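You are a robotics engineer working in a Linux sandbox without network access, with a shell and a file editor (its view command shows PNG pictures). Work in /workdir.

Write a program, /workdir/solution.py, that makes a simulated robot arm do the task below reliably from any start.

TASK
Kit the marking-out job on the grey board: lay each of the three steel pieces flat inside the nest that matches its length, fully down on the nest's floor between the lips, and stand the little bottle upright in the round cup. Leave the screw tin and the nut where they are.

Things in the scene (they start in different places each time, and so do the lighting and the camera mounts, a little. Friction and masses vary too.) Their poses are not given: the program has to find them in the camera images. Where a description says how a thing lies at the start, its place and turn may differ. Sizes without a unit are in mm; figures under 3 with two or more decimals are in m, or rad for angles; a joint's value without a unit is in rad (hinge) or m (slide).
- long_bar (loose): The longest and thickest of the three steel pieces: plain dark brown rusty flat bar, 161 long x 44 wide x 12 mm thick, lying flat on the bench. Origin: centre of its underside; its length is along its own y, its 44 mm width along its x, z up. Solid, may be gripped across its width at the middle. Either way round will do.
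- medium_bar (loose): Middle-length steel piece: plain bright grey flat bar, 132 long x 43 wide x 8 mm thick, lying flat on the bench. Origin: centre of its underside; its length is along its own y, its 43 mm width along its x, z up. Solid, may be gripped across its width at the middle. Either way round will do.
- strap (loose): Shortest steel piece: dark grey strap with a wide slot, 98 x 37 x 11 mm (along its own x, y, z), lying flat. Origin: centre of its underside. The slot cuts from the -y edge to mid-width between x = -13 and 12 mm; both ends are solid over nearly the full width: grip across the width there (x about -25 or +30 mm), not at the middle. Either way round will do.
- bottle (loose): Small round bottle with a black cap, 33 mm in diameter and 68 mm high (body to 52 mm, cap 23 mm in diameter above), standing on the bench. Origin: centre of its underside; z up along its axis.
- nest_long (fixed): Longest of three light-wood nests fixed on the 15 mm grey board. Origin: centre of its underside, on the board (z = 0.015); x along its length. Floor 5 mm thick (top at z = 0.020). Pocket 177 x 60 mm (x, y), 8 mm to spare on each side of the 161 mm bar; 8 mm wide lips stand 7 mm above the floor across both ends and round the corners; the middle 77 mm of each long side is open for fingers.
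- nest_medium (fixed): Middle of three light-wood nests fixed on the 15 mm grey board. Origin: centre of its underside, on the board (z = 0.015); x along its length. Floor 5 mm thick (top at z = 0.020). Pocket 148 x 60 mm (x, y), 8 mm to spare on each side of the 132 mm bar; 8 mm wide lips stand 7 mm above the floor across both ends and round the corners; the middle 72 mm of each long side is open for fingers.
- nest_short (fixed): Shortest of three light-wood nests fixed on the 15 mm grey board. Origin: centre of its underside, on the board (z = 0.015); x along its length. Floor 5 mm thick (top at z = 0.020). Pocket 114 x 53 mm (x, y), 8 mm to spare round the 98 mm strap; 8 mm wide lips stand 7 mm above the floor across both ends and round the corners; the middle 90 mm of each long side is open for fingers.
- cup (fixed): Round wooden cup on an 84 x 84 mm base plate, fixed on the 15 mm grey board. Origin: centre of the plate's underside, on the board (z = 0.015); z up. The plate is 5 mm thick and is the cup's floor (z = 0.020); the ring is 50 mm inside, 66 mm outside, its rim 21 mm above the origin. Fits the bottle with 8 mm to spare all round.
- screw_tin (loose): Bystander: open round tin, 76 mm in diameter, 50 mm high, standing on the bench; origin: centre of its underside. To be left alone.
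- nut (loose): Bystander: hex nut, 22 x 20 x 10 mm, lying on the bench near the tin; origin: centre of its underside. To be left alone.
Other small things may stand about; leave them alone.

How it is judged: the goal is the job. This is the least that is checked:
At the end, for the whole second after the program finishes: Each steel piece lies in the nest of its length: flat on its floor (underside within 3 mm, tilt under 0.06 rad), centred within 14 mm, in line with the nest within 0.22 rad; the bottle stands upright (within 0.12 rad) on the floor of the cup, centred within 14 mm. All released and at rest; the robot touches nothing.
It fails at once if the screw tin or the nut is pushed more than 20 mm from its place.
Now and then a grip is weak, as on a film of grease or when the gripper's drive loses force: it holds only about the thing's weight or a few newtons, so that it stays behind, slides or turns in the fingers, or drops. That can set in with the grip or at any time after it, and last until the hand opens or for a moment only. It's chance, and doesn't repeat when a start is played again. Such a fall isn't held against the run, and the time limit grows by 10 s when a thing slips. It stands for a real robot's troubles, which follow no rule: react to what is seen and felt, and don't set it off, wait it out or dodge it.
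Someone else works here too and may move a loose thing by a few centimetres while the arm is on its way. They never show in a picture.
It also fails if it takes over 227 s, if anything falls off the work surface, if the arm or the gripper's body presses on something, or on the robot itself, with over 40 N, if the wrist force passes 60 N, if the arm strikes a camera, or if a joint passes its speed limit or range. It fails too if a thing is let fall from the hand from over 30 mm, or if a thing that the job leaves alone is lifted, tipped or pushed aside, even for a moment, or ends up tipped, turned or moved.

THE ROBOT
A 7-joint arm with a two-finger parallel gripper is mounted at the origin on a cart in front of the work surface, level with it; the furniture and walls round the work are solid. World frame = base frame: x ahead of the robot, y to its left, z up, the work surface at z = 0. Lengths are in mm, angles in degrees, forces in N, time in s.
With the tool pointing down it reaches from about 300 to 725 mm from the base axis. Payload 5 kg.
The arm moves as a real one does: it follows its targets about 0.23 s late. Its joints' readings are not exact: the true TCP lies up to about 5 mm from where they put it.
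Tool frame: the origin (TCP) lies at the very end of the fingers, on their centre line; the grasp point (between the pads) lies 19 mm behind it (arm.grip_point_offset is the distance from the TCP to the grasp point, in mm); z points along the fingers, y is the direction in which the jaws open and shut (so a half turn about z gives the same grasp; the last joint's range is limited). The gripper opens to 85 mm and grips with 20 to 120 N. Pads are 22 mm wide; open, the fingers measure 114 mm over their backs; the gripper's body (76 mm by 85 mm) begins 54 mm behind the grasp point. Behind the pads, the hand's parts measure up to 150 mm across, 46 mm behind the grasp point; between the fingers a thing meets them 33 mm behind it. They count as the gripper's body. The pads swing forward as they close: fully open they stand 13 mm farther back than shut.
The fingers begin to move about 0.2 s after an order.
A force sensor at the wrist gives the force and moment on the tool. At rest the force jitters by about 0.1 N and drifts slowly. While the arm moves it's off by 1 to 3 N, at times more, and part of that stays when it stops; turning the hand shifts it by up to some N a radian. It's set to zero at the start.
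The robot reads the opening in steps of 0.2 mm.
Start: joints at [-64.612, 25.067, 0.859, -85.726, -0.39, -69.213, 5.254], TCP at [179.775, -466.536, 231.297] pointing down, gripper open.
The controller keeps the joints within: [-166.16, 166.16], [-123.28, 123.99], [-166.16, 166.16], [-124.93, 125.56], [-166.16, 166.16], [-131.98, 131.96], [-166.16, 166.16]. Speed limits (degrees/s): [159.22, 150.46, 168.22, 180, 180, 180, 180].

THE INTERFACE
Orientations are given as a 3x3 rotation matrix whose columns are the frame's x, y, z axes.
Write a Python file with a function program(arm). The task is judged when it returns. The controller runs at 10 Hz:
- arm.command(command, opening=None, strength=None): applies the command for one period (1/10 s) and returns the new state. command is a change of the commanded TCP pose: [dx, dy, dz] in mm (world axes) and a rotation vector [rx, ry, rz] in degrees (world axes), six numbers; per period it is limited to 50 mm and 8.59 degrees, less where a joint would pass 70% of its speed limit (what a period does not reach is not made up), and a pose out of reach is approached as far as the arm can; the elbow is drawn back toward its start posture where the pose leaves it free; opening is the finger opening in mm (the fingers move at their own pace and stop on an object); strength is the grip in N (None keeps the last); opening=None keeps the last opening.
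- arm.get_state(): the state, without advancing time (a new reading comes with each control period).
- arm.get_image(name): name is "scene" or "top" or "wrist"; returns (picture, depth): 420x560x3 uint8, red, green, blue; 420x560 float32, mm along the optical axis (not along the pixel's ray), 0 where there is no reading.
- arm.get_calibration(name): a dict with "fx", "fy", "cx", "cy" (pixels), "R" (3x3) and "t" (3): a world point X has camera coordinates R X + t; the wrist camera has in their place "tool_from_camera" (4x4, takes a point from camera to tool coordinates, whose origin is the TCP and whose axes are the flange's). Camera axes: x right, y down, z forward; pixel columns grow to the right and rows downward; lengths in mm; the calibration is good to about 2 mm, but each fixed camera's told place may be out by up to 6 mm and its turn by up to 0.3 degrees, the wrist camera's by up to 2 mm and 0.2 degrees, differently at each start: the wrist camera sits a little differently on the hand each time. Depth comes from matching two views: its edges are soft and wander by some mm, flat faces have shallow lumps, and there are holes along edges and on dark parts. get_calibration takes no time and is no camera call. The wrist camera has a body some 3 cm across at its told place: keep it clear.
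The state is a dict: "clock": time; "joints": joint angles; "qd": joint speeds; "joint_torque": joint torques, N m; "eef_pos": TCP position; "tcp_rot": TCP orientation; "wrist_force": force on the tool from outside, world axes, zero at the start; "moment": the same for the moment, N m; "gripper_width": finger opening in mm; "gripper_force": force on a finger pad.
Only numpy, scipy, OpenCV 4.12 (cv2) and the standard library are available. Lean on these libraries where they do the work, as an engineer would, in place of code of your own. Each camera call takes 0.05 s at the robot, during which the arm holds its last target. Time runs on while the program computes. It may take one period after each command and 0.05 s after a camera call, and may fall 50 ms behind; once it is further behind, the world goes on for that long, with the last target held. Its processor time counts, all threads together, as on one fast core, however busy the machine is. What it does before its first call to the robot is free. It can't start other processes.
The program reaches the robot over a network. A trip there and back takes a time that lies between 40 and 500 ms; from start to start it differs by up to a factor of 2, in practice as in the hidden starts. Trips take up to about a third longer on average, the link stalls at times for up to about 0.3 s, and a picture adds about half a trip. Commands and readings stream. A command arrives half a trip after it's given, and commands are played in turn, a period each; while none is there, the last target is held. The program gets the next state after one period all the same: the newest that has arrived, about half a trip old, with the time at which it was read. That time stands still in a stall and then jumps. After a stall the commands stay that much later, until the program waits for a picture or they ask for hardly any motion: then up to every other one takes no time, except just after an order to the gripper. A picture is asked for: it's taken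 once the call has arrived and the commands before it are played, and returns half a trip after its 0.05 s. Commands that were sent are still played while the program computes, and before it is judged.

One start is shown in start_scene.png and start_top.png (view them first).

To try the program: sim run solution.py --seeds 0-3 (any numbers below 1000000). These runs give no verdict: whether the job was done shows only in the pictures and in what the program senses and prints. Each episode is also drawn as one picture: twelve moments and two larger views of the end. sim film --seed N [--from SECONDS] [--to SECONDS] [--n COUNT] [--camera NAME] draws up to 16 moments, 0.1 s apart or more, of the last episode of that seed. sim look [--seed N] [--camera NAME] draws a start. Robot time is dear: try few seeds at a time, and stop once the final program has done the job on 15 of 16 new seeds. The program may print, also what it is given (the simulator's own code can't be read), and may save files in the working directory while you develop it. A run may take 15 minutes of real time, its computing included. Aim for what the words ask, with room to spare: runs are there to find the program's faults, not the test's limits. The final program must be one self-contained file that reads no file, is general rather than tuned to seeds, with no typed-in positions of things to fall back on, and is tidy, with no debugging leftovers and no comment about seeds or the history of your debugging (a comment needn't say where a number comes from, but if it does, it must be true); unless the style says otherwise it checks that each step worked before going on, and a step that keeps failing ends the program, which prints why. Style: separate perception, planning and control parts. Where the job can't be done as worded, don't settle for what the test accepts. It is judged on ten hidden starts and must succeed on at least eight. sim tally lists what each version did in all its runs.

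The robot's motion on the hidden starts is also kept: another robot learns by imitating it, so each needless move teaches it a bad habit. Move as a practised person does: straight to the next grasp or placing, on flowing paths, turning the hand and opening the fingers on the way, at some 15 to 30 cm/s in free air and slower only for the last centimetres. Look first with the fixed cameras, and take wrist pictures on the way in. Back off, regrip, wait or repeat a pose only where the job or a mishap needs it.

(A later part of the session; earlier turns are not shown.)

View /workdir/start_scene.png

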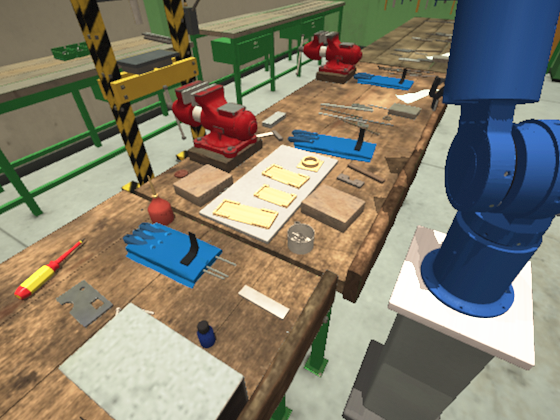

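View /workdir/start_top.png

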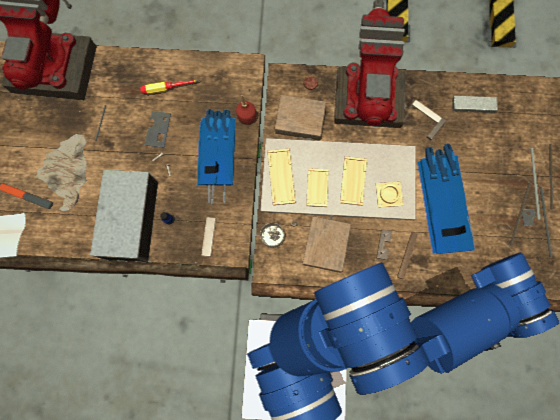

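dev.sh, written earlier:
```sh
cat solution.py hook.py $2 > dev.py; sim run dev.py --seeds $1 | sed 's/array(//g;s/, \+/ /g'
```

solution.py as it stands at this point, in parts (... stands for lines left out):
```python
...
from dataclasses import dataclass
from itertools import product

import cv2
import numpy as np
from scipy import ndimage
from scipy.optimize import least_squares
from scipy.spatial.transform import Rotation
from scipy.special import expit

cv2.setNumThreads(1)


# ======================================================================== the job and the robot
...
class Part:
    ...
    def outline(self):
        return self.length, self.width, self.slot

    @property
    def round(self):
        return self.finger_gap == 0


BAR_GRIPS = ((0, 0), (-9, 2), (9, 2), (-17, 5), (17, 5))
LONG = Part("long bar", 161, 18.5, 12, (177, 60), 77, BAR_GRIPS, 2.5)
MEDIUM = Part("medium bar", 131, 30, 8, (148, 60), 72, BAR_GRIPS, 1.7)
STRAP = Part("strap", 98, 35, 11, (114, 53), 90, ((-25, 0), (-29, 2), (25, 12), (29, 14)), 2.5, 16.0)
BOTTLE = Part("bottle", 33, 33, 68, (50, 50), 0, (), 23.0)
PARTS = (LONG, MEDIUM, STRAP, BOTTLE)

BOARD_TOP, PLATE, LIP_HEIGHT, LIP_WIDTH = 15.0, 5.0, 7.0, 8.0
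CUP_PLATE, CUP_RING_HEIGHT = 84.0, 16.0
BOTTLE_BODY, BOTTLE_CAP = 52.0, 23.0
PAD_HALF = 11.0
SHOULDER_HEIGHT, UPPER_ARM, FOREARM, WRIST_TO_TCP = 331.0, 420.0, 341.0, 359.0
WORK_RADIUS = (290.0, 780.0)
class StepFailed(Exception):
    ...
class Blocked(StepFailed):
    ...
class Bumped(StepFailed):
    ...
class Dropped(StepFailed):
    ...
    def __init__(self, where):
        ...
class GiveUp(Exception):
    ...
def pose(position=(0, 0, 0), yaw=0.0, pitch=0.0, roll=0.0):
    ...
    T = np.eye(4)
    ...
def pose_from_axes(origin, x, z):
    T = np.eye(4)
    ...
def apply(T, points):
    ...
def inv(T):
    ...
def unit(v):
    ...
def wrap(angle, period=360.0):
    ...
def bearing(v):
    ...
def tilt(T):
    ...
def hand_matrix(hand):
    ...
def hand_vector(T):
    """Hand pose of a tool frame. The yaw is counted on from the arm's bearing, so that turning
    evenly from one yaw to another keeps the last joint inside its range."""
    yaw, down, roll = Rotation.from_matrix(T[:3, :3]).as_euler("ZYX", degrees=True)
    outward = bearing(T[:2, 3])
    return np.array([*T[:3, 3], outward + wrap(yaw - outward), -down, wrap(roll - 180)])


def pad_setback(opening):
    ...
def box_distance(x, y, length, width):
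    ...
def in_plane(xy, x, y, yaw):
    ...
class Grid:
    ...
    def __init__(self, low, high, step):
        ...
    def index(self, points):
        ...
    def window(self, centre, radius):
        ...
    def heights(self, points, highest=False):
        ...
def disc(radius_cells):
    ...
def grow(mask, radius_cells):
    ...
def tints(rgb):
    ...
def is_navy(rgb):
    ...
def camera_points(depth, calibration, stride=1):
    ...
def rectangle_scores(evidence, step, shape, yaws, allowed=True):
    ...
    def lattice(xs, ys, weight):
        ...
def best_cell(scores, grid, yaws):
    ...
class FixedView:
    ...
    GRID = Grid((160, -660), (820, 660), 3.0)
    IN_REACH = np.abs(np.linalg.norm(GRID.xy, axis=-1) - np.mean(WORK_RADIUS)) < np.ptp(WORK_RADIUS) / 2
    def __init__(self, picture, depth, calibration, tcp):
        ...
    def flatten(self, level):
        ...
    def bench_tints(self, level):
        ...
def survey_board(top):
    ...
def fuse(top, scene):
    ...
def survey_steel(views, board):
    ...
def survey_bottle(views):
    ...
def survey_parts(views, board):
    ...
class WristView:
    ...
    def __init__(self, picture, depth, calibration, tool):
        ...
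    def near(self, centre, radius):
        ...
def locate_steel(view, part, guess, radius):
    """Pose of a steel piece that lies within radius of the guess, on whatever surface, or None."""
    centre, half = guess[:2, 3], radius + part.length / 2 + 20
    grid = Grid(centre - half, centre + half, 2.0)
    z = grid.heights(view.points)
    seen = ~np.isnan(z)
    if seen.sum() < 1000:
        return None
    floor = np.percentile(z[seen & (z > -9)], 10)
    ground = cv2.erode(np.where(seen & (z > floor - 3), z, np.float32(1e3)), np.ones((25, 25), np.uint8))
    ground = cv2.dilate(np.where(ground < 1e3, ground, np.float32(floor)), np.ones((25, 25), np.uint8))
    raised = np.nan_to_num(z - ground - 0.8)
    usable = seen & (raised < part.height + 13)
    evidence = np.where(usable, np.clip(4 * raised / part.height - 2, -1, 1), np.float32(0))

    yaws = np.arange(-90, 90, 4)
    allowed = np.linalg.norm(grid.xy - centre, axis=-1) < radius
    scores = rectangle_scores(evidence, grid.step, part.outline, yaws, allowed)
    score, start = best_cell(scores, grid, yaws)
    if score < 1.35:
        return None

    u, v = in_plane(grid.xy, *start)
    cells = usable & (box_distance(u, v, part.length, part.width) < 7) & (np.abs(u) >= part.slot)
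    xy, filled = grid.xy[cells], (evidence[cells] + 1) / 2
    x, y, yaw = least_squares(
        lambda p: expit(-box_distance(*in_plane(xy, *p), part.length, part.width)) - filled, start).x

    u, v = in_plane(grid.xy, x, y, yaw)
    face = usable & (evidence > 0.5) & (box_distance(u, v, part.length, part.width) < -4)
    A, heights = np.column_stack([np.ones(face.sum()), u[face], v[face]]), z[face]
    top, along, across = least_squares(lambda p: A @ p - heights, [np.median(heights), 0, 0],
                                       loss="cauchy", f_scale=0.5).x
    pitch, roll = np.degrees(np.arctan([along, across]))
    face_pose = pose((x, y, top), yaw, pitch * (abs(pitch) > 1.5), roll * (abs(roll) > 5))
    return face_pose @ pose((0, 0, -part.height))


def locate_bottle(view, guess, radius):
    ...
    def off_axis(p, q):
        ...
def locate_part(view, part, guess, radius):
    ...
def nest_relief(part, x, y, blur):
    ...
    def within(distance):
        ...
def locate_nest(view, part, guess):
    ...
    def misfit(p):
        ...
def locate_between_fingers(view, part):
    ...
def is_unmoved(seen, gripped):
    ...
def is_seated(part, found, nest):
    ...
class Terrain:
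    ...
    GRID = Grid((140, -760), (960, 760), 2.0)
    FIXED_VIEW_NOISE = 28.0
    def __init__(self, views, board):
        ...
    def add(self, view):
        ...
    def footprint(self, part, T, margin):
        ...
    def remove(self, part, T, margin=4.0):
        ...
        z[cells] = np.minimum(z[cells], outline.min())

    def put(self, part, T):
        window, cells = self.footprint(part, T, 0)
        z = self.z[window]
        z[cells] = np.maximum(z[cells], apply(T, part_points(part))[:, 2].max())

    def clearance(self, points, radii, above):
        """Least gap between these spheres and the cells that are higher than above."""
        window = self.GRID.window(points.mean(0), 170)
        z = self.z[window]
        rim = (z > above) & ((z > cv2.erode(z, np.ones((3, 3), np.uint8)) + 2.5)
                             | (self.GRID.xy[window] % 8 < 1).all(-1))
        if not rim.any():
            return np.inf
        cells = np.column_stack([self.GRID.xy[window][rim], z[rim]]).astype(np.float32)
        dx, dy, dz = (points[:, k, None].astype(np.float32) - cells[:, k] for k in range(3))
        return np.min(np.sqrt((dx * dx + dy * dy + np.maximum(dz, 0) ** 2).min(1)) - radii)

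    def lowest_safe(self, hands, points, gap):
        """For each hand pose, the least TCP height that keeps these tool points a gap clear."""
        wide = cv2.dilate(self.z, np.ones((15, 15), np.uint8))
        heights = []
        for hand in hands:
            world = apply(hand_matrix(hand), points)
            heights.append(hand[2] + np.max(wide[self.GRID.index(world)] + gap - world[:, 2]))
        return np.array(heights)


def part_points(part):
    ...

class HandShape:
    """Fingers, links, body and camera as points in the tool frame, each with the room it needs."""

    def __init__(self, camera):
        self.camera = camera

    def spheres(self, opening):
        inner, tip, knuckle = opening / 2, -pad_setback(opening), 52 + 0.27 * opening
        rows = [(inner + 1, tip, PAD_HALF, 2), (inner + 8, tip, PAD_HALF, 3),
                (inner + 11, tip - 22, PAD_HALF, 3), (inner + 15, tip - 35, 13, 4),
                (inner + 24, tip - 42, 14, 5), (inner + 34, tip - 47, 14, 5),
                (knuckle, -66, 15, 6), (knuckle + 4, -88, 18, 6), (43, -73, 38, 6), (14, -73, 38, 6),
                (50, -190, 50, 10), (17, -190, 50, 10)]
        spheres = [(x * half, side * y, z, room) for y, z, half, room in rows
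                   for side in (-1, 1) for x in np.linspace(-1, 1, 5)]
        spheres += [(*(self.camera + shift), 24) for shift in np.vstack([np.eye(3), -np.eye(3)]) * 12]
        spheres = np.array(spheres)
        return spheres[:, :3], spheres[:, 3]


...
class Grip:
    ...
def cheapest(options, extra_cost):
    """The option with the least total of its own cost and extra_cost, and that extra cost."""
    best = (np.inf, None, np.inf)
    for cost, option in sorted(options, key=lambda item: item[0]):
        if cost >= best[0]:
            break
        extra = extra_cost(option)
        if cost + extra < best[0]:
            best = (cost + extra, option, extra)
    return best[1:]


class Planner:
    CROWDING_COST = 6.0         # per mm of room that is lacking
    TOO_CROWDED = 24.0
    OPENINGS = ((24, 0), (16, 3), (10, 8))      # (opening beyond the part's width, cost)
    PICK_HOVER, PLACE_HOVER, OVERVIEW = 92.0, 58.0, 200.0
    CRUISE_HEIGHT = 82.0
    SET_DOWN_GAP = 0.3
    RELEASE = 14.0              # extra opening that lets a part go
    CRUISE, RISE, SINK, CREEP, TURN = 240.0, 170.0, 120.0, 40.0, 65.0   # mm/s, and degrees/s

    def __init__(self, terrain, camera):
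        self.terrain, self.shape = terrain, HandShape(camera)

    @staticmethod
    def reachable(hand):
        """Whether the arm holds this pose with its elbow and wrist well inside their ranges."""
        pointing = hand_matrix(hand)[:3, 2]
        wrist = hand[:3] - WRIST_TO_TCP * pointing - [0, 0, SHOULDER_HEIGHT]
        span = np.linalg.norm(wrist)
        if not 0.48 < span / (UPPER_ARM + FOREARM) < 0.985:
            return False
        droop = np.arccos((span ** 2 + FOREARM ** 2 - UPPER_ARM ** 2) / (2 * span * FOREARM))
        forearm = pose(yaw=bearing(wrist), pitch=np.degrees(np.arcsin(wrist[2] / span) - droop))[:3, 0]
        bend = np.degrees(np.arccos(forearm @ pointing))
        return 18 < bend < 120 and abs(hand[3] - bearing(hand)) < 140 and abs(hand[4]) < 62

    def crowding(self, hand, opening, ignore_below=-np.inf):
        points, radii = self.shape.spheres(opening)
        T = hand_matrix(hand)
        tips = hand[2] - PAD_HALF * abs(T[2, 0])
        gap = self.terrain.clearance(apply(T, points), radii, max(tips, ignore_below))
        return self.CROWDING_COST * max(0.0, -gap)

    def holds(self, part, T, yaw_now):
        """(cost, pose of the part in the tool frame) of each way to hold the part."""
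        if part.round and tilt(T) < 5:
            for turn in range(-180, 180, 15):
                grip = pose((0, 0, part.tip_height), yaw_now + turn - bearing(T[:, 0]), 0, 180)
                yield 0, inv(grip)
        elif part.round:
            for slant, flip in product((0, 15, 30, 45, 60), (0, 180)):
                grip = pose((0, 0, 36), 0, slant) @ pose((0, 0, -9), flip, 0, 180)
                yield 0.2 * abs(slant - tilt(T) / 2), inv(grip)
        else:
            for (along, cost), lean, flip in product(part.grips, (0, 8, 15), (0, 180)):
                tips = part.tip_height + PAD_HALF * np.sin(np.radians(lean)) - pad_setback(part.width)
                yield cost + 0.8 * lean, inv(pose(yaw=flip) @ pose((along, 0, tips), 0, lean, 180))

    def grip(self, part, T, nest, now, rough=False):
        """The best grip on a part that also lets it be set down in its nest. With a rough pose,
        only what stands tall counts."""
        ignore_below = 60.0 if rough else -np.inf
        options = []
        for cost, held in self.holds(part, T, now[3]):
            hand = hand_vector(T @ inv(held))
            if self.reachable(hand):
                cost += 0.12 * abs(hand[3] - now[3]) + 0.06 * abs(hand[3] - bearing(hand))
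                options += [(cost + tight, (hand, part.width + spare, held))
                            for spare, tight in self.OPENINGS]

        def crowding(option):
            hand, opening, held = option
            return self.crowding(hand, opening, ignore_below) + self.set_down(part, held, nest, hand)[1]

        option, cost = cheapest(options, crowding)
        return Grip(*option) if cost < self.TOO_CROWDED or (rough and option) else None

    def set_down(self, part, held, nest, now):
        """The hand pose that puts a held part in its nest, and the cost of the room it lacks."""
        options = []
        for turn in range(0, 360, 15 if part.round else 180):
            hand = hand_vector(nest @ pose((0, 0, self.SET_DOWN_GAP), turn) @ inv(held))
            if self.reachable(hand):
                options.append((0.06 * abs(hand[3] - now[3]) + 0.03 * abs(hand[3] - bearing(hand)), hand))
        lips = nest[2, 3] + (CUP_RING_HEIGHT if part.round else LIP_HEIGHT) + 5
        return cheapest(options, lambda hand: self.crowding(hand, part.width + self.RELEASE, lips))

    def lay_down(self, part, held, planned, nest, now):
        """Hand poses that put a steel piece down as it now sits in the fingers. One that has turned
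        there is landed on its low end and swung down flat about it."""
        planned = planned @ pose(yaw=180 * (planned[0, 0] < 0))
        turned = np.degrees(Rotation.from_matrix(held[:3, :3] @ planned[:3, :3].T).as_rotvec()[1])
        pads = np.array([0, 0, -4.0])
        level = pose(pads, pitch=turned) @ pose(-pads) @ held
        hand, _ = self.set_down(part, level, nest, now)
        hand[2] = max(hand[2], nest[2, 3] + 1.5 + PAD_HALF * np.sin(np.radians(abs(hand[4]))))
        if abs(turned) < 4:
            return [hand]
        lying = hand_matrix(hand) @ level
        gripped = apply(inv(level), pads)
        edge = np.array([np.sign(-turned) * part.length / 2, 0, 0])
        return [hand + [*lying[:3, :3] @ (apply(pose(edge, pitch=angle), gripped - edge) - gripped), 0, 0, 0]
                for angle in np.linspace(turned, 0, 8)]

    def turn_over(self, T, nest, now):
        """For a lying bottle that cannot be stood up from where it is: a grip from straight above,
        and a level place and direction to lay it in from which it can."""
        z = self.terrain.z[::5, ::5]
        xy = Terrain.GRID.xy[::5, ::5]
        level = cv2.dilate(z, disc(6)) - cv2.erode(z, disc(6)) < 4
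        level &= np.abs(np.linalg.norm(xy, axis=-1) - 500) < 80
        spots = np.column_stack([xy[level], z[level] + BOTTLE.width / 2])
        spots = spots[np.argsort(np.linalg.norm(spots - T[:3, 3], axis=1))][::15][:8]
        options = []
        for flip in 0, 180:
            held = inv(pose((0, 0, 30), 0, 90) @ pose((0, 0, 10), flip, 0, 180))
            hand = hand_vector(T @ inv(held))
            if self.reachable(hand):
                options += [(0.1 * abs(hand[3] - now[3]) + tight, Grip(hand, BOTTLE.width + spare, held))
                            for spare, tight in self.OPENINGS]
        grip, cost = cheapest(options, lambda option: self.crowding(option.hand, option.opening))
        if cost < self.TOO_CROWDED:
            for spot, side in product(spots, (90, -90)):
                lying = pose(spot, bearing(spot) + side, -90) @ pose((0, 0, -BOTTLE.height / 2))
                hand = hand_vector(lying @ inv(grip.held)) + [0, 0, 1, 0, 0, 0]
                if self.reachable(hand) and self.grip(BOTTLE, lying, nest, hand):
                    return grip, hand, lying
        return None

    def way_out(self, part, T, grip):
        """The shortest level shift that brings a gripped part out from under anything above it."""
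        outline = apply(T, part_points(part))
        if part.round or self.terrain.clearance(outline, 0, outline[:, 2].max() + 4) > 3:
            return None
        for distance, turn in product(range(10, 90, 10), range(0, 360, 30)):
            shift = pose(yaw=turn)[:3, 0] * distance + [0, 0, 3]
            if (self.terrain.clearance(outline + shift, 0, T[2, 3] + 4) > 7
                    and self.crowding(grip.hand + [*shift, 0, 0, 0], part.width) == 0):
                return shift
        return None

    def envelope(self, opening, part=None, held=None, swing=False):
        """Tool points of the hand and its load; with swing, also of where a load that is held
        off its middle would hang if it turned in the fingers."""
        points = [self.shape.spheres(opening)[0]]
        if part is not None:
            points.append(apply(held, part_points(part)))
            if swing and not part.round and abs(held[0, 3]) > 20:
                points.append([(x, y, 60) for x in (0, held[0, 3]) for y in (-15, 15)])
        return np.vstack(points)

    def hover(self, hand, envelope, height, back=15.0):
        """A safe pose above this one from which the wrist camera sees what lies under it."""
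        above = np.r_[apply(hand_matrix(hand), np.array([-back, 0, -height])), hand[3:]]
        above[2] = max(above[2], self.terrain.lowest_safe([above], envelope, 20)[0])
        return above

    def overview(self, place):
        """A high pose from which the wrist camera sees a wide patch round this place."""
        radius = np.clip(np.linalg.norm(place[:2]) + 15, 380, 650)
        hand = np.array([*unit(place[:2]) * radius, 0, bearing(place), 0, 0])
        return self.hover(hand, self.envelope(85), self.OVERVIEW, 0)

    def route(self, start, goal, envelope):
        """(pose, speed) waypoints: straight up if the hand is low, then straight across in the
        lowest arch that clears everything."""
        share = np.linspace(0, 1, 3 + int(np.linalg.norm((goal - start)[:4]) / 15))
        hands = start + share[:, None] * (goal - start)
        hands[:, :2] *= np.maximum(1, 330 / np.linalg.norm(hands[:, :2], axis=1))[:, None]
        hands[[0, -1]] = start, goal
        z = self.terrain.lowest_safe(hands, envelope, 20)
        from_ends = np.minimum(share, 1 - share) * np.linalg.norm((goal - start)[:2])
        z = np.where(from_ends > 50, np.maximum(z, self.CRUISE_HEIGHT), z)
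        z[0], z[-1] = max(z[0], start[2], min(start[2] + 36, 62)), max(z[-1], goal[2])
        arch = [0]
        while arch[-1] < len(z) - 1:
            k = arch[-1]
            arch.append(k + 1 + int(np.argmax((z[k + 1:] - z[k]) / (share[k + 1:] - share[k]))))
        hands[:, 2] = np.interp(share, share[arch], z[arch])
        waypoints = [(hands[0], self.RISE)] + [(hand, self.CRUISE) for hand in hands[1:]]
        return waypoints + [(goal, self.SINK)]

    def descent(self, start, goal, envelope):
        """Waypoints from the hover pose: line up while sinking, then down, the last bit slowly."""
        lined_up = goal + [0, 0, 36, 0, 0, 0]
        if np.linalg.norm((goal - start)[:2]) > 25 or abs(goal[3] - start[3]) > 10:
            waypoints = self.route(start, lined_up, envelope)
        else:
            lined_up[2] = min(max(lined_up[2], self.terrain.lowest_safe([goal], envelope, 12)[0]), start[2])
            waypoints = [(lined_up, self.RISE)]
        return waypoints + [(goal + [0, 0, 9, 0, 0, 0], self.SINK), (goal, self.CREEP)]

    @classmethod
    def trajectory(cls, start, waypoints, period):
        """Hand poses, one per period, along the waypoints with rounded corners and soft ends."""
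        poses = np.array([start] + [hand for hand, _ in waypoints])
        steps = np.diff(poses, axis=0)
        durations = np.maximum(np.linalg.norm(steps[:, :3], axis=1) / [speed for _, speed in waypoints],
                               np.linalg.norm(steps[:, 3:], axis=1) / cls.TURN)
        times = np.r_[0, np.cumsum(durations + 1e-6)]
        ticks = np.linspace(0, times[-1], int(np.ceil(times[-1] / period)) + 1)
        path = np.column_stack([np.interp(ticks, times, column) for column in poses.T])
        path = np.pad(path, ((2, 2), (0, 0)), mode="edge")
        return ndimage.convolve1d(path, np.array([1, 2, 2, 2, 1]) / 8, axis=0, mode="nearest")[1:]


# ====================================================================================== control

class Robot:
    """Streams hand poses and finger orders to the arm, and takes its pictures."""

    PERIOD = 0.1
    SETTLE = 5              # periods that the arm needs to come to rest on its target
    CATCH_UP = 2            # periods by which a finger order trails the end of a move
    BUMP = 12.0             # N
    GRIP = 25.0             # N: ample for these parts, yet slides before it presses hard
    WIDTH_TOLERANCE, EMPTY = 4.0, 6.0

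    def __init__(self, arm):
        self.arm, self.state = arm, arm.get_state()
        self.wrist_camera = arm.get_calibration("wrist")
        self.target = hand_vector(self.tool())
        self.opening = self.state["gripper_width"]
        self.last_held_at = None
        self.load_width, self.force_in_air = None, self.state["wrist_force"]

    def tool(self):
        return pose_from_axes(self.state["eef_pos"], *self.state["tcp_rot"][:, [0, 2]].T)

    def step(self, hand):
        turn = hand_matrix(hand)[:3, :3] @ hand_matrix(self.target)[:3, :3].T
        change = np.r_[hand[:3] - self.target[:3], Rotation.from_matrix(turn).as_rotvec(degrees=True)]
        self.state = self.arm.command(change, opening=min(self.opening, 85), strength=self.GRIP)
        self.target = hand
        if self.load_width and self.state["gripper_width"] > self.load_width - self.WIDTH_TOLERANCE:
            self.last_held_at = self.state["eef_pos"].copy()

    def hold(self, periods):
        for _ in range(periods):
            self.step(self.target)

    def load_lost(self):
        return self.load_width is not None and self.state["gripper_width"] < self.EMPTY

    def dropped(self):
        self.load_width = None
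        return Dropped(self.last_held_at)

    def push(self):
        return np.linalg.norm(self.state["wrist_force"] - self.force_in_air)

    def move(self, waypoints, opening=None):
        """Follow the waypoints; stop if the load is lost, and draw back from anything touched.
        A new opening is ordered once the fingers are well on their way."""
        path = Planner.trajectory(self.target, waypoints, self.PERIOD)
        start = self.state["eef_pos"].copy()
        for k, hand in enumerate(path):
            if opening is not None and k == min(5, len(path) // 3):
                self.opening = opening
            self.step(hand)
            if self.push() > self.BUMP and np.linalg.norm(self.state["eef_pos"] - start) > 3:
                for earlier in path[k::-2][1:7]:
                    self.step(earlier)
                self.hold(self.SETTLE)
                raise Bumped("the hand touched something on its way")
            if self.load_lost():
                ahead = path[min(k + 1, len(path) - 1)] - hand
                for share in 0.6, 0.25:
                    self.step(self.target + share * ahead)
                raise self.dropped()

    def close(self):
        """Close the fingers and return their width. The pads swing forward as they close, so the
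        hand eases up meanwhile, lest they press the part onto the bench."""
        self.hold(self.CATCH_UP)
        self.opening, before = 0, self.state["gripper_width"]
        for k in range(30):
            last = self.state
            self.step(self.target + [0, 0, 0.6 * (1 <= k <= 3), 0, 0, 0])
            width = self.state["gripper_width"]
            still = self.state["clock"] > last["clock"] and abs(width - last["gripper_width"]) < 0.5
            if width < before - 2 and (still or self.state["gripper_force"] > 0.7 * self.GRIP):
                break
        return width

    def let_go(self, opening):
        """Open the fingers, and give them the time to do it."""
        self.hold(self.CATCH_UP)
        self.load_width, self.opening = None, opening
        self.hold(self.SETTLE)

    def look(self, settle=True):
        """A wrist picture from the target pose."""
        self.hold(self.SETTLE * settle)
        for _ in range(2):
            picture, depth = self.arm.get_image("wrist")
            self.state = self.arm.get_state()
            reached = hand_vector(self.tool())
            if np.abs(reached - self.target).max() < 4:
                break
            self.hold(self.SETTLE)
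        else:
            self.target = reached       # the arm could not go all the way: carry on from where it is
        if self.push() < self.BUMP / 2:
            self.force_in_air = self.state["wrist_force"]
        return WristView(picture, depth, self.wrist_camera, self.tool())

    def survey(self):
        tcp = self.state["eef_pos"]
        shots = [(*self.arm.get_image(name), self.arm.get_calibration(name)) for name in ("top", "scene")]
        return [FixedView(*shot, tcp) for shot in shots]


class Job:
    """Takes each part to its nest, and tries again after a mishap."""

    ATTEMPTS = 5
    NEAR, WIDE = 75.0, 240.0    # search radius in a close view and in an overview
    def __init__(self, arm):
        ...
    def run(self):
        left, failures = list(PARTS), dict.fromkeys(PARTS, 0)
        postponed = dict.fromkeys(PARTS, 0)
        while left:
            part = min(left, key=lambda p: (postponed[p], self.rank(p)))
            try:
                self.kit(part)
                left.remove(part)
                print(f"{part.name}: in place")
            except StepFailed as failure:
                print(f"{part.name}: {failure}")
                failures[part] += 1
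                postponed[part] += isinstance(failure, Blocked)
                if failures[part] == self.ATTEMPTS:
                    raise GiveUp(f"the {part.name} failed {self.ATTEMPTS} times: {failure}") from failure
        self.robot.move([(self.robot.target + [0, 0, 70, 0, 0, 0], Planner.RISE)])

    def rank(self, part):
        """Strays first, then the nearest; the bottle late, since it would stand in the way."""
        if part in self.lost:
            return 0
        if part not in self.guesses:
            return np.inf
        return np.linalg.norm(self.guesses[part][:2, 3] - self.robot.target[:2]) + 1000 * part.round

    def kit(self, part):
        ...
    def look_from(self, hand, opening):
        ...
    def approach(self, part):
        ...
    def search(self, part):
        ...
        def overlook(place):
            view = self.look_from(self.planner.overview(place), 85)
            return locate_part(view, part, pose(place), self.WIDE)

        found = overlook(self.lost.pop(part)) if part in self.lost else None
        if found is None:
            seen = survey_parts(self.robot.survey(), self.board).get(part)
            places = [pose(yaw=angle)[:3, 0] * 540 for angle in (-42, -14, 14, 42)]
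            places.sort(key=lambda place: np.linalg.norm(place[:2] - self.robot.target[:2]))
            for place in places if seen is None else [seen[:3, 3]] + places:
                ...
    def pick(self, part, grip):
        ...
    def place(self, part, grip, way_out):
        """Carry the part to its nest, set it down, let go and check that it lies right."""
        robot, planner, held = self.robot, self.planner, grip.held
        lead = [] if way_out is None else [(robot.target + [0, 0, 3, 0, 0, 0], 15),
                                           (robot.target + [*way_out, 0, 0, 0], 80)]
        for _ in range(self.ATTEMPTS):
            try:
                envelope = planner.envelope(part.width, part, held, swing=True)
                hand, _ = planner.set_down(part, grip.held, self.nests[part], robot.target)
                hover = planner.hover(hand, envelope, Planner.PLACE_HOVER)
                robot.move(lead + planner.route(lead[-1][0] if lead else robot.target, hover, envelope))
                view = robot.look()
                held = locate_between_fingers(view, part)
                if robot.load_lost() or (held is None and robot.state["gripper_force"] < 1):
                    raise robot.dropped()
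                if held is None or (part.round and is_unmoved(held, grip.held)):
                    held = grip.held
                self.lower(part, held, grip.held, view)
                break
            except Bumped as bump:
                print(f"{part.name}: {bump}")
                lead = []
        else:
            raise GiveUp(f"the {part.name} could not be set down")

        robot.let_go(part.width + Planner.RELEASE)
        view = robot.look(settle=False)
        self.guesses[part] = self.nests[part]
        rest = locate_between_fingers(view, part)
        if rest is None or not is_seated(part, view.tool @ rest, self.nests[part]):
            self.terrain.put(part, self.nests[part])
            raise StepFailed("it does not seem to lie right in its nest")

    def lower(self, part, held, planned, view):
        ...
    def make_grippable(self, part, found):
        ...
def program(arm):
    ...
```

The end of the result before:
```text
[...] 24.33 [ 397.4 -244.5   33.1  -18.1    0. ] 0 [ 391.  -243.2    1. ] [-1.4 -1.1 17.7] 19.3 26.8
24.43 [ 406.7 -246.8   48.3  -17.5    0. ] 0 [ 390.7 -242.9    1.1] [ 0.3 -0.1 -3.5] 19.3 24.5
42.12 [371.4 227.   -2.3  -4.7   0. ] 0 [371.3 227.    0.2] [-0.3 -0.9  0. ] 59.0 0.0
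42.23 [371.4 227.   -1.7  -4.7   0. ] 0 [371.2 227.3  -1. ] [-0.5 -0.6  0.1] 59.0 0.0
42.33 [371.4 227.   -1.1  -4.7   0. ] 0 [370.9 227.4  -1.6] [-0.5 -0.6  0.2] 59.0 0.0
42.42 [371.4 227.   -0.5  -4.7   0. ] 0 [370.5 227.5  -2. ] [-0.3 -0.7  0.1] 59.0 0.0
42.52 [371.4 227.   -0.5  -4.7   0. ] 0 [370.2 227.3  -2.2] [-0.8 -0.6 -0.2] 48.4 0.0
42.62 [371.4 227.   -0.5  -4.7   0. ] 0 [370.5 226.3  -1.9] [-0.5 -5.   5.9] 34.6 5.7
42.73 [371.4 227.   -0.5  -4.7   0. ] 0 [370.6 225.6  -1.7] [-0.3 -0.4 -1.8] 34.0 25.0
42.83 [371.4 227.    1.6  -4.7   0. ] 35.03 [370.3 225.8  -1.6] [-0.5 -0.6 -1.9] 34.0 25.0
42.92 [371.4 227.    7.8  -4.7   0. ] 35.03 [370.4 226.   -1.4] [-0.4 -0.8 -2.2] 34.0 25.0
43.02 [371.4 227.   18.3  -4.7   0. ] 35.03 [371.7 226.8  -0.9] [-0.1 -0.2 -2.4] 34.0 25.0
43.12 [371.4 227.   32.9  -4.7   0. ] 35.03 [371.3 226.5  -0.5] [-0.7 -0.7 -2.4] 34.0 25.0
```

```bash
cd /workdir; python3 - <<'E'
exec(open('ed.py').read())
rep("BAR_GRIPS = ((0, 0), (-9, 2), (9, 2), (-17, 5), (17, 5))","BAR_GRIPS = ((0, 0), (-9, 2), (9, 2), (-17, 5), (17, 5), (-32, 20), (32, 24), (-46, 28), (46, 32))")
rep('''    z = grid.heights(view.points)
    seen = ~np.isnan(z)
''','''    z = fill_pinholes(grid.heights(view.points))
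    seen = ~np.isnan(z)
''')
rep("def disc(",'''def fill_pinholes(z):
    """Give empty cells with enough filled neighbours the mean of those."""
    seen = ~np.isnan(z)
    share, total = cv2.blur(seen.astype(np.float32), (3, 3)), cv2.blur(np.nan_to_num(z), (3, 3))
    return np.where(seen | (share < 0.4), z, total / np.maximum(share, 0.4))


def disc(''')
between("    def clearance(","    def lowest_safe",'''    def gaps(self, points, above):
        """Distance from each point to the cells that are higher than above; 0 inside them."""
        window = self.GRID.window(points.mean(0), 200)
        z = self.z[window]
        rim = (z > above) & (cv2.morphologyEx(z, cv2.MORPH_GRADIENT, np.ones((3, 3), np.uint8)) > 2)
        under = self.z[self.GRID.index(points)]
        gaps = np.where(under > above, np.maximum(points[:, 2] - under, 0), np.inf)
        if rim.any():
            cells = np.column_stack([self.GRID.xy[window][rim], z[rim]])
            for level in np.unique(np.floor(points[:, 2] / 10)):
                these = np.floor(points[:, 2] / 10) == level
                tall = cells[cells[:, 2] > 10 * level - 30]
                if len(tall):
                    tall[:, 2] = np.minimum(tall[:, 2], 10 * level + 5)
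                    lowered = points[these].copy()
                    lowered[:, 2] = np.maximum(lowered[:, 2], 10 * level + 5)
                    gaps[these] = np.minimum(gaps[these], cdist(points[these], tall).min(1))
        return gaps

''')
between("        if rim.any():\n            cells = np.column_stack([self.GRID.xy[window][rim], z[rim]])","    def lowest_safe",'''        if rim.any():
            aside = cdist(points[:, :2], self.GRID.xy[window][rim])
            k, cell = np.nonzero(aside < 30)
            np.minimum.at(gaps, k, np.hypot(aside[k, cell], np.maximum(points[k, 2] - z[rim][cell], 0)))
        return gaps

''')
rep("from scipy.spatial.transform","from scipy.spatial.distance import cdist\nfrom scipy.spatial.transform")
between("    def crowding(","    def holds",'''    def crowding(self, hand, opening, width, ignore_below=-np.inf):
        """Cost of the room that the hand lacks here as its fingers move between opening and width."""
        points, room = self.shape.spheres(opening, width)
        T = hand_matrix(hand)
        world = apply(T, points)
        share = np.min(self.terrain.gaps(world, max(world[:, 2].min() - 0.5, ignore_below)) / room)
        return 30 * max(0.0, 1 - share) + self.NO_ROOM * (share < 0.5)

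''')
rep('''    CROWDING_COST = 6.0         # per mm of room that is lacking
    TOO_CROWDED = 24.0
''','''    NO_ROOM = 100.0             # cost of a pose that would touch something
''')
s=s.replace("self.TOO_CROWDED","self.NO_ROOM")
rep("    def spheres(self, opening):\n","    def spheres(self, opening, closing_to=None):\n")
rep("        spheres = [(x * half",'''        if closing_to is not None:
            rows += [(gap / 2 + 1, -pad_setback(gap), PAD_HALF, 2)
                     for gap in np.arange(closing_to + 4, opening, 8)]
        spheres = [(x * half''')
rep('''        def crowding(option):
            hand, opening, held = option
            return self.crowding(hand, opening, ignore_below) + self.set_down(part, held, nest, hand)[1]
''','''        def crowding(option):
            hand, opening, held = option
            cost = self.crowding(hand, opening, part.width, ignore_below)
            return cost if cost >= self.NO_ROOM and not rough else cost + self.set_down(part, held, nest, hand)[1]
''')
rep("self.crowding(hand, part.width + self.RELEASE, lips)","self.crowding(hand, part.width + self.RELEASE, None, lips)")
rep("self.crowding(option.hand, option.opening)","self.crowding(option.hand, option.opening, BOTTLE.width)")
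rep("self.terrain.clearance(outline, 0, outline[:, 2].max() + 4) > 3","self.terrain.gaps(outline, outline[:, 2].max() + 4).min() > 3")
rep("self.terrain.clearance(outline + shift, 0, T[2, 3] + 4) > 7","self.terrain.gaps(outline + shift, T[2, 3] + 4).min() > 7")
rep("0, 0, 0], part.width) == 0","0, 0, 0], part.width, None) == 0")
rep('''            for (along, cost), lean, flip in product(part.grips, (0, 8, 15), (0, 180)):
                tips = part.tip_height + PAD_HALF * np.sin(np.radians(lean)) - pad_setback(part.width)
                yield cost + 0.8 * lean, inv(pose(yaw=flip) @ pose((along, 0, tips), 0, lean, 180))
''','''            stances = (0, part.tip_height), (8, part.tip_height), (15, part.tip_height), (0, part.height - 4)
            for (along, cost), (lean, tips), flip in product(part.grips, stances, (0, 180)):
                tcp = tips + PAD_HALF * np.sin(np.radians(lean)) - pad_setback(part.width)
                cost += 0.8 * lean + 14 * (tips > part.tip_height)
                yield cost, inv(pose(yaw=flip) @ pose((along, 0, tcp), 0, lean, 180))
''')
rep("0.6 * (1 <= k <= 3)","0.7 * (k < 3)")
rep('''        if self.load_width and self.state["gripper_width"] > self.load_width - self.WIDTH_TOLERANCE:
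''','''        if (self.load_width and self.state["gripper_force"] > 1
                and self.state["gripper_width"] > self.load_width - self.WIDTH_TOLERANCE):
''')
rep('''            places = [pose(yaw=angle)[:3, 0] * 540 for angle in (-42, -14, 14, 42)]
            places.sort(key=lambda place: np.linalg.norm(place[:2] - self.robot.target[:2]))
''','''            places = [pose(yaw=angle)[:3, 0] * radius for radius, angles in self.SWEEP for angle in angles]
''')
rep("    NEAR, WIDE","    SWEEP = (460, (-44, -22, 0, 22, 44)), (630, (30, 5, -25))    # (radius, bearings) of a full search\n    NEAR, WIDE")
rep('''        while left:
            part = min(left, key=lambda p: (postponed[p], self.rank(p)))
''','''        while left:
            part = min(left, key=lambda p: (postponed[p], failures[p] == 0, self.rank(p)))
''')
rep('''"""Strays first, then the nearest; the bottle late, since it would stand in the way."""
        if part in self.lost:
            return 0
''','''"""The nearest first, but the bottle late, since in its cup it would stand in the way."""
''')
rep('''                held = locate_between_fingers(view, part)
                if robot.load_lost() or (held is None and robot.state["gripper_force"] < 1):
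''','''                held = None if robot.load_lost() else locate_between_fingers(view, part)
                if held is None and (robot.load_lost() or robot.state["gripper_force"] < 1):
''')
save()
E
cat > t4.py <<'E'
import pickle,sys,time,numpy as np,solution as S
np.set_printoptions(suppress=True,precision=1,linewidth=200)
def sh(T): return None if T is None else np.r_[T[:3,3],S.Rotation.from_matrix(T[:3,:3]).as_euler('ZYX',degrees=True)]
bc=S.best_cell
def b(*a):
    r=bc(*a);print('[%.2f]'%r[0],end=' ');return r
def V(d,k): return S.WristView(*pickle.load(open(f'data/{d}/w{k:02d}.pkl','rb')))
def W(d):
    vs=[S.FixedView(*pickle.load(open(f'data/{d}/f{k:02d}.pkl','rb'))) for k in(1,2)]
    board,nests=S.survey_board(vs[0]); T=S.Terrain(vs,board); return T,S.Planner(T,np.array([84.8,8.8,-142.5])),nests
if __name__=='__main__':
  S.best_cell=b
  for d,ks in(('r662',(4,5,6,7)),('r49589',(14,15,16))):
    for k in ks:
        v=V(d,k)
        for p in S.PARTS[:3]: print(d,k,p.name,sh(S.locate_part(v,p,v.tool,240)))
  S.best_cell=bc
  for d,ks,p,g in(('r20753',(3,4),S.MEDIUM,(550,-102,0)),('r60252',(18,19),S.BOTTLE,(454,164,0))):
    T,P,nests=W(d)
    for k in ks: v=V(d,k);T.add(v)
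    f=S.locate_part(v,p,S.pose(g),75);T.remove(p,f);t=time.process_time();now=S.hand_vector(v.tool);g=P.grip(p,f,nests[p],now);print(sh(f),g and (g.hand,g.opening,sh(g.held)),time.process_time()-t)
    if p.round: r=P.turn_over(f,nests[p],now); print(r and (r[0].hand,r[0].opening,r[1],sh(r[2])),time.process_time()-t)
E
OMP_NUM_THREADS=1 python3 t4.py
```

```text
[0.85] r662 4 long bar None
[1.16] r662 4 medium bar None
[1.65] r662 4 strap [ 416.2 -202.1    2.5   -7.2    0.     0. ]
[0.54] r662 5 long bar None
[0.56] r662 5 medium bar None
[0.84] r662 5 strap None
[0.99] r662 6 long bar None
[1.80] r662 6 medium bar [ 392.8 -313.9    2.1    0.9    0.     0. ]
[1.26] r662 6 strap None
[0.99] r662 7 long bar None
[1.91] r662 7 medium bar [ 391.1 -313.1    0.9    1.1    0.     0. ]
[1.24] r662 7 strap None
[0.73] r49589 14 long bar None
[0.93] r49589 14 medium bar None
[1.34] r49589 14 strap None
[0.55] r49589 15 long bar None
[1.02] r49589 15 medium bar None
[0.91] r49589 15 strap None
[0.52] r49589 16 long bar None
[0.72] r49589 16 medium bar None
[0.77] r49589 16 strap None
[ 550.  -102.2   13.3   -2.2    0.     0. ] (array([ 518. , -100.9,   14.2,   -2.2,   -0. ,    0. ]), 54, array([  32. ,   -0. ,    0.9,    0. ,    0. , -180. ])) 0.4184031719999999
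[451.1 165.3  12.7 113.9  85.5 180. ] None 0.22219352599999986
(array([463.6, 137.2,  20.4, -66.1,  -4.5,   0. ]), 57, array([377. , 432.6,  27.5, -41.5,   0. ,   0. ]), array([354.5, 452.5,  16.5, -41.5,  90. ,   0. ])) 0.4128772729999999
/workdir/solution.py:797: UserWarning: Gimbal lock detected. Setting third angle to zero since it is not possible to uniquely determine all angles.
  if self.reachable(hand) and self.grip(BOTTLE, lying, nest, hand):
<sys>:0: UserWarning: Gimbal lock detected. Setting third angle to zero since it is not possible to uniquely determine all angles.
```

```bash
cd /workdir; python3 - <<'E'
exec(open('ed.py').read())
rep('''    yaw, down, roll = Rotation.from_matrix(T[:3, :3]).as_euler("ZYX", degrees=True)
    outward = bearing(T[:2, 3])
    return np.array([*T[:3, 3], outward + wrap(yaw - outward), -down, wrap(roll - 180)])''','''    outward, pitch = bearing(T[:, 3]), np.degrees(np.arcsin(np.clip(T[2, 0], -1, 1)))
    yaw, roll = outward + wrap(bearing(T[:, 0]) - outward), bearing((-T[2, 2], -T[2, 1]))
    return np.array([*T[:3, 3], yaw, pitch, roll])''')
rep('''        level = cv2.dilate(z, disc(6)) - cv2.erode(z, disc(6)) < 4
        level &= np.abs''','''        level = cv2.dilate(z, disc(5)) - cv2.erode(z, disc(5)) < 4
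        level &= (z < BOARD_TOP + PLATE) & (np.abs''')
rep("- 500) < 80","- 500) < 80)")
save()
import numpy as np,solution as S
h=np.array([400,100,50,30,20,7.]);print(S.hand_vector(S.hand_matrix(h)))
E
(cat inj.py; echo "PLAN={STRAP:((0,1),14,0.55),BOTTLE:((6,18),3,10)}") > i1.py
time bash dev.sh 4-7 i1.py
```

```text
[400. 100.  50.  30.  20.   7.]
seed 4: ran (71.37 s 1.0 s of it while the program computed)
  peaks (forces smoothed over 0.04 s; joint_speed as a share of its limit): {'wrist_N': 52.76 'joint_speed': 0.67}
  printed:
    data/r60252
      3.9 locate_part ('medium bar' [ 368.4 -350.9 -3.3 -3.8 0.  0. ]) [ 7.4 -5.9]))
       grip [ 359.4 -350.3   -2.4   -3.8    0.    -0. ] 54 held [   9.    -0.     0.9    0.     0.  -180. ]
      6.3   width 29.11 push 2.3
      9.3 locate_between_fingers [  5.4   0.    3.3   0.   -0.6 180. ]
      9.3 locate_nest ([ 633.4 -174.2 15.2 -6.5 0.  0. ]) [ 8.4 -3.2]))
     11.7 locate_between_fingers [  5.9   0.    4.    0.   -0.7 180. ]
       seated True [ 1.6 -0.3  0.5 -0.   0.5  0. ]
    medium bar: in place
     14.5 locate_part ('strap' [ 420.1 -221.8 -3.7 -12.7 0.  0. ]) [ 5.1 -5.8]))
       grip [ 395.7 -216.3   -2.5  -12.7    0.    -0. ] 59 held [  25.    -0.     1.2    0.     0.  -180. ]
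     16.7   width 34.03 push 18.5
       INJECT strap 0 14 0.55
     19.4 locate_between_fingers [ -1.1   0.   24.8   0.  -69.5 180. ]
     19.4 locate_nest ([ 581.5 -294.  15.  -0.4 0.  0. ]) [ 7.5 -6. ]))
    strap: the hand touched something on its way
     23.7 locate_between_fingers [  1.5   0.   20.4   0.  -57.2 180. ]
     23.7 locate_nest ([ 580.6 -293.9 15.4 -0.2 0.  0. ]) [-0.9 0.1]))
    strap: the hand touched something on its way
     28.0 locate_between_fingers [  6.7   0.   17.6   0.  -42.1 180. ]
     28.0 locate_nest ([ 581.  -294.1 16.1 -0.5 0.  0. ]) [ 0.4 -0.2]))
     31.7 locate_between_fingers [ 20.3   0.    8.5   0.   -0.3 180. ]
       seated True [ 0.4 -0.6 -0.3 -0.   0.3 -0. ]
    strap: in place
     36.1 locate_part ('long bar' [454.1 345.  -4.2 -9.2 0.  0. ]) [ 3.1 -3. ]))
       grip [454.1 345.   -1.8  -9.2   0.   -0. ] 42.5 held [   0.    -0.     2.4    0.     0.  -180. ]
     38.5   width 19.27 push 12.5
     41.5 locate_between_fingers [ -0.    0.    3.1   0.   -0.3 180. ]
     41.5 locate_nest ([619.8 70.2 15.5 -8.5 0.  0. ]) [ 9.8 -4.8]))
     43.9 locate_between_fingers [ -0.1   0.    4.2   0.   -0.4 180. ]
       seated True [ 0.4 -0.2  0.1 -0.   0.3  0. ]
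    long bar: in place
     46.9 locate_part ('bottle' [393.5 271.6 -4.2 0.  0.  0. ]) [11.5 1.6]))
       grip [393.5 271.6  18.8  -8.5  -0.   -0. ] 57 held [ -0.   -0.   23.   -8.5   0.  180. ]
     49.1   width 31.775 push 14.8
       INJECT bottle 10 3 10
    bottle: it slipped from the fingers
     54.0 locate_part ('bottle' [451.  73.1 13.2 1.7 79.9 -0. ]) [ -7.3 -96.7]))
     56.2 locate_part ('bottle' [451.6 73.2 13.1 4.8 81.5 -0. ]) [0.6 0.1]))
       grip [481.7  75.7  11.2   4.8 -36.5  -0. ] 57 held [-25.5  -0.   16.5  -0.  -45.  180. ]
     58.4   width 31.57 push 1.8
     63.0 locate_between_fingers [  8.6   0.   -9.6 180.   72.1   0. ]
     63.0 locate_nest ([622.5 -52.  16.8 -92.5 0.  0. ]) [12.5 -1. ]))
     65.6 locate_between_fingers None
    bottle: it does not seem to lie right in its nest
     68.8 locate_part ('bottle' [619.8 -53.2 15.4 0.  0.  0. ]) [-2.7 -1.2]))
       seated True [ 1.3 -2.6 -1.4 92.5  0.   0. ]
    bottle: in place
seed 5: stopped at 36.68 s: the force at the wrist passed 60 N (36.68 s 1.16 s of it while the program computed)
  peaks (forces smoothed over 0.04 s; joint_speed as a share of its limit): {'wrist_N': 60.76 'joint_speed': 0.3}
  printed:
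    data/r49589
      3.9 locate_part ('medium bar' [ 389.4 -358.8 -2.7 6.7 0.  0. ]) [ 1.4 -4.8]))
       grip [ 389.4 -358.8   -1.8    6.7    0.    -0. ] 54 held [   0.    -0.     0.9    0.     0.  -180. ]
      6.2   width 28.905 push 2.6
      9.4 locate_between_fingers [ -1.5   0.    3.    0.   -0.3 180. ]
      9.4 locate_nest ([643.5 -51.4 16.6 -9.5 0.  0. ]) [ 3.5 -3.4]))
     11.6 locate_between_fingers [ -0.7   0.    3.9   0.   -0.5 180. ]
       seated True [ 1.  -0.3  0.1 -0.   0.4  0. ]
    medium bar: in place
     14.6 locate_part ('long bar' [ 391.5 -240.9 -2.3 -17.5 0.  0. ]) [-8.5 -0.9]))
       grip [ 391.5 -240.9    0.1  -17.5    0.    -0. ] 42.5 held [   0.    -0.     2.4    0.     0.  -180. ]
     16.6   width 19.27 push 12.4
     19.3 locate_between_fingers [ -0.7   0.    4.    0.   -0.3 180. ]
     19.3 locate_nest ([ 647.8 -309.3 15.6 -4.5 0.  0. ]) [ 1.8 -6.3]))
     21.5 locate_between_fingers [  1.1   0.    3.9   0.   -0.3 180. ]
       seated True [ 1.8 -0.7  0.9 -0.   0.2 -0. ]
    long bar: in place
     25.6 locate_part ('strap' [396.4 224.6 -3.4 -4.7 0.  0. ]) [ 2.4 -3.4]))
       grip [371.5 226.7  -2.2  -4.7   0.   -0. ] 59 held [  25.    -0.     1.2    0.     0.  -180. ]
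     27.8   width 34.03 push 9.0
       INJECT strap 0 14 0.55
     30.7 locate_between_fingers [ -8.5   0.   23.    0.  -87.7 180. ]
     30.7 locate_nest ([623.7 68.7 16.5 -5.6 0.  0. ]) [ 4.7 -3.3]))
    strap: the hand touched something on its way
     35.1 locate_between_fingers [ -7.3   0.   20.4   0.  -84.7 180. ]
     35.1 locate_nest ([623.5 69.  17.4 -5.4 0.  0. ]) [-0.3 0.4]))
seed 6: stopped at 21.09 s: the force at the wrist passed 60 N (21.09 s 1.42 s of it while the program computed)
  peaks (forces smoothed over 0.04 s; joint_speed as a share of its limit): {'wrist_N': 60.68 'joint_speed': 0.25}
  printed:
    data/r662
      4.1 locate_part ('medium bar' [ 397.9 -313.2 1.4 1.4 0.  0. ]) [-2.1 -1.2]))
       grip [ 381.  -313.7    2.2    1.4    0.    -0. ] 54 held [  17.    -0.     0.9    0.     0.  -180. ]
      6.5   width 28.29 push 2.3
      9.4 locate_between_fingers [ 12.8   0.    4.4   0.   -1.7 180. ]
      9.4 locate_nest ([617.  -49.5 19.8 -3.5 0.  0. ]) [-2.  -1.5]))
     11.7 locate_between_fingers [ 14.2   0.    5.    0.   -0.5 180. ]
       seated True [ 1.5  0.4 -0.1  0.   0.4  0.1]
    medium bar: in place
     14.4 locate_part ('strap' [ 420.  -200.9 0.9 -6.2 0.  0. ]) [-4.  0.1]))
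       grip [ 395.2 -198.2    2.1   -6.2    0.    -0. ] 59 held [  25.    -0.     1.2    0.     0.  -180. ]
     16.6   width 33.825 push 22.1
       INJECT strap 0 14 0.55
     19.4 locate_between_fingers [ -9.1   0.   24.3   0.  -83.5 180. ]
     19.4 locate_nest ([ 586.9 -292.6 19.6 7.4 0.  0. ]) [-5.1 -1.6]))
seed 7: stopped at 26.58 s: the force at the wrist passed 60 N (26.58 s 0.69 s of it while the program computed)
  peaks (forces smoothed over 0.04 s; joint_speed as a share of its limit): {'wrist_N': 62.01 'joint_speed': 0.23}
  printed:
    data/r20753
      4.0 locate_part ('medium bar' [ 385.8 -260.1 -0.8 -11.4 0.  0. ]) [-2.2 -5.1]))
       grip [ 385.8 -260.1    0.1  -11.4    0.    -0. ] 54 held [   0.    -0.     0.9    0.     0.  -180. ]
      6.1   width 28.905 push 2.2
      9.2 locate_between_fingers [ -3.4   0.    3.3   0.   -0.5 180. ]
      9.2 locate_nest ([620.7 -37.6 18.  7.  0.  0. ]) [-4.3 -4.6]))
     11.4 locate_between_fingers [ -2.7   0.    3.8   0.   -0.6 180. ]
       seated True [ 0.2 -0.6  0.2  0.   0.6 -0. ]
    medium bar: in place
     14.6 locate_part ('strap' [497.3 290.  -3.5 4.7 0.  0. ]) [-1.7 -7. ]))
       grip [472.4 288.   -2.3   4.7   0.   -0. ] 59 held [  25.    -0.     1.2    0.     0.  -180. ]
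     16.8   width 34.03 push 14.6
       way out [-30.   0.   3.]
       INJECT strap 0 14 0.55
     20.2 locate_between_fingers [ -9.1   0.   24.5   0.  -88.5 180. ]
     20.2 locate_nest ([597.8 87.  18.2 -4.2 0.  0. ]) [-3.2 -6. ]))
    strap: the hand touched something on its way
     25.0 locate_between_fingers [ -6.3   0.   16.3   0.  -82.1 180. ]
     25.0 locate_nest ([597.8 87.8 19.4 -4.7 0.  0. ]) [-0.  0.9]))
seed 4 drawn picture: /workdir/pics/film_23_4.png
seed 5 drawn picture: /workdir/pics/film_23_5.png
seed 6 drawn picture: /workdir/pics/film_23_6.png
seed 7 drawn picture: /workdir/pics/film_23_7.png
4 run

real	2m8.943s
user	0m0.063s
sys	0m0.054s
```

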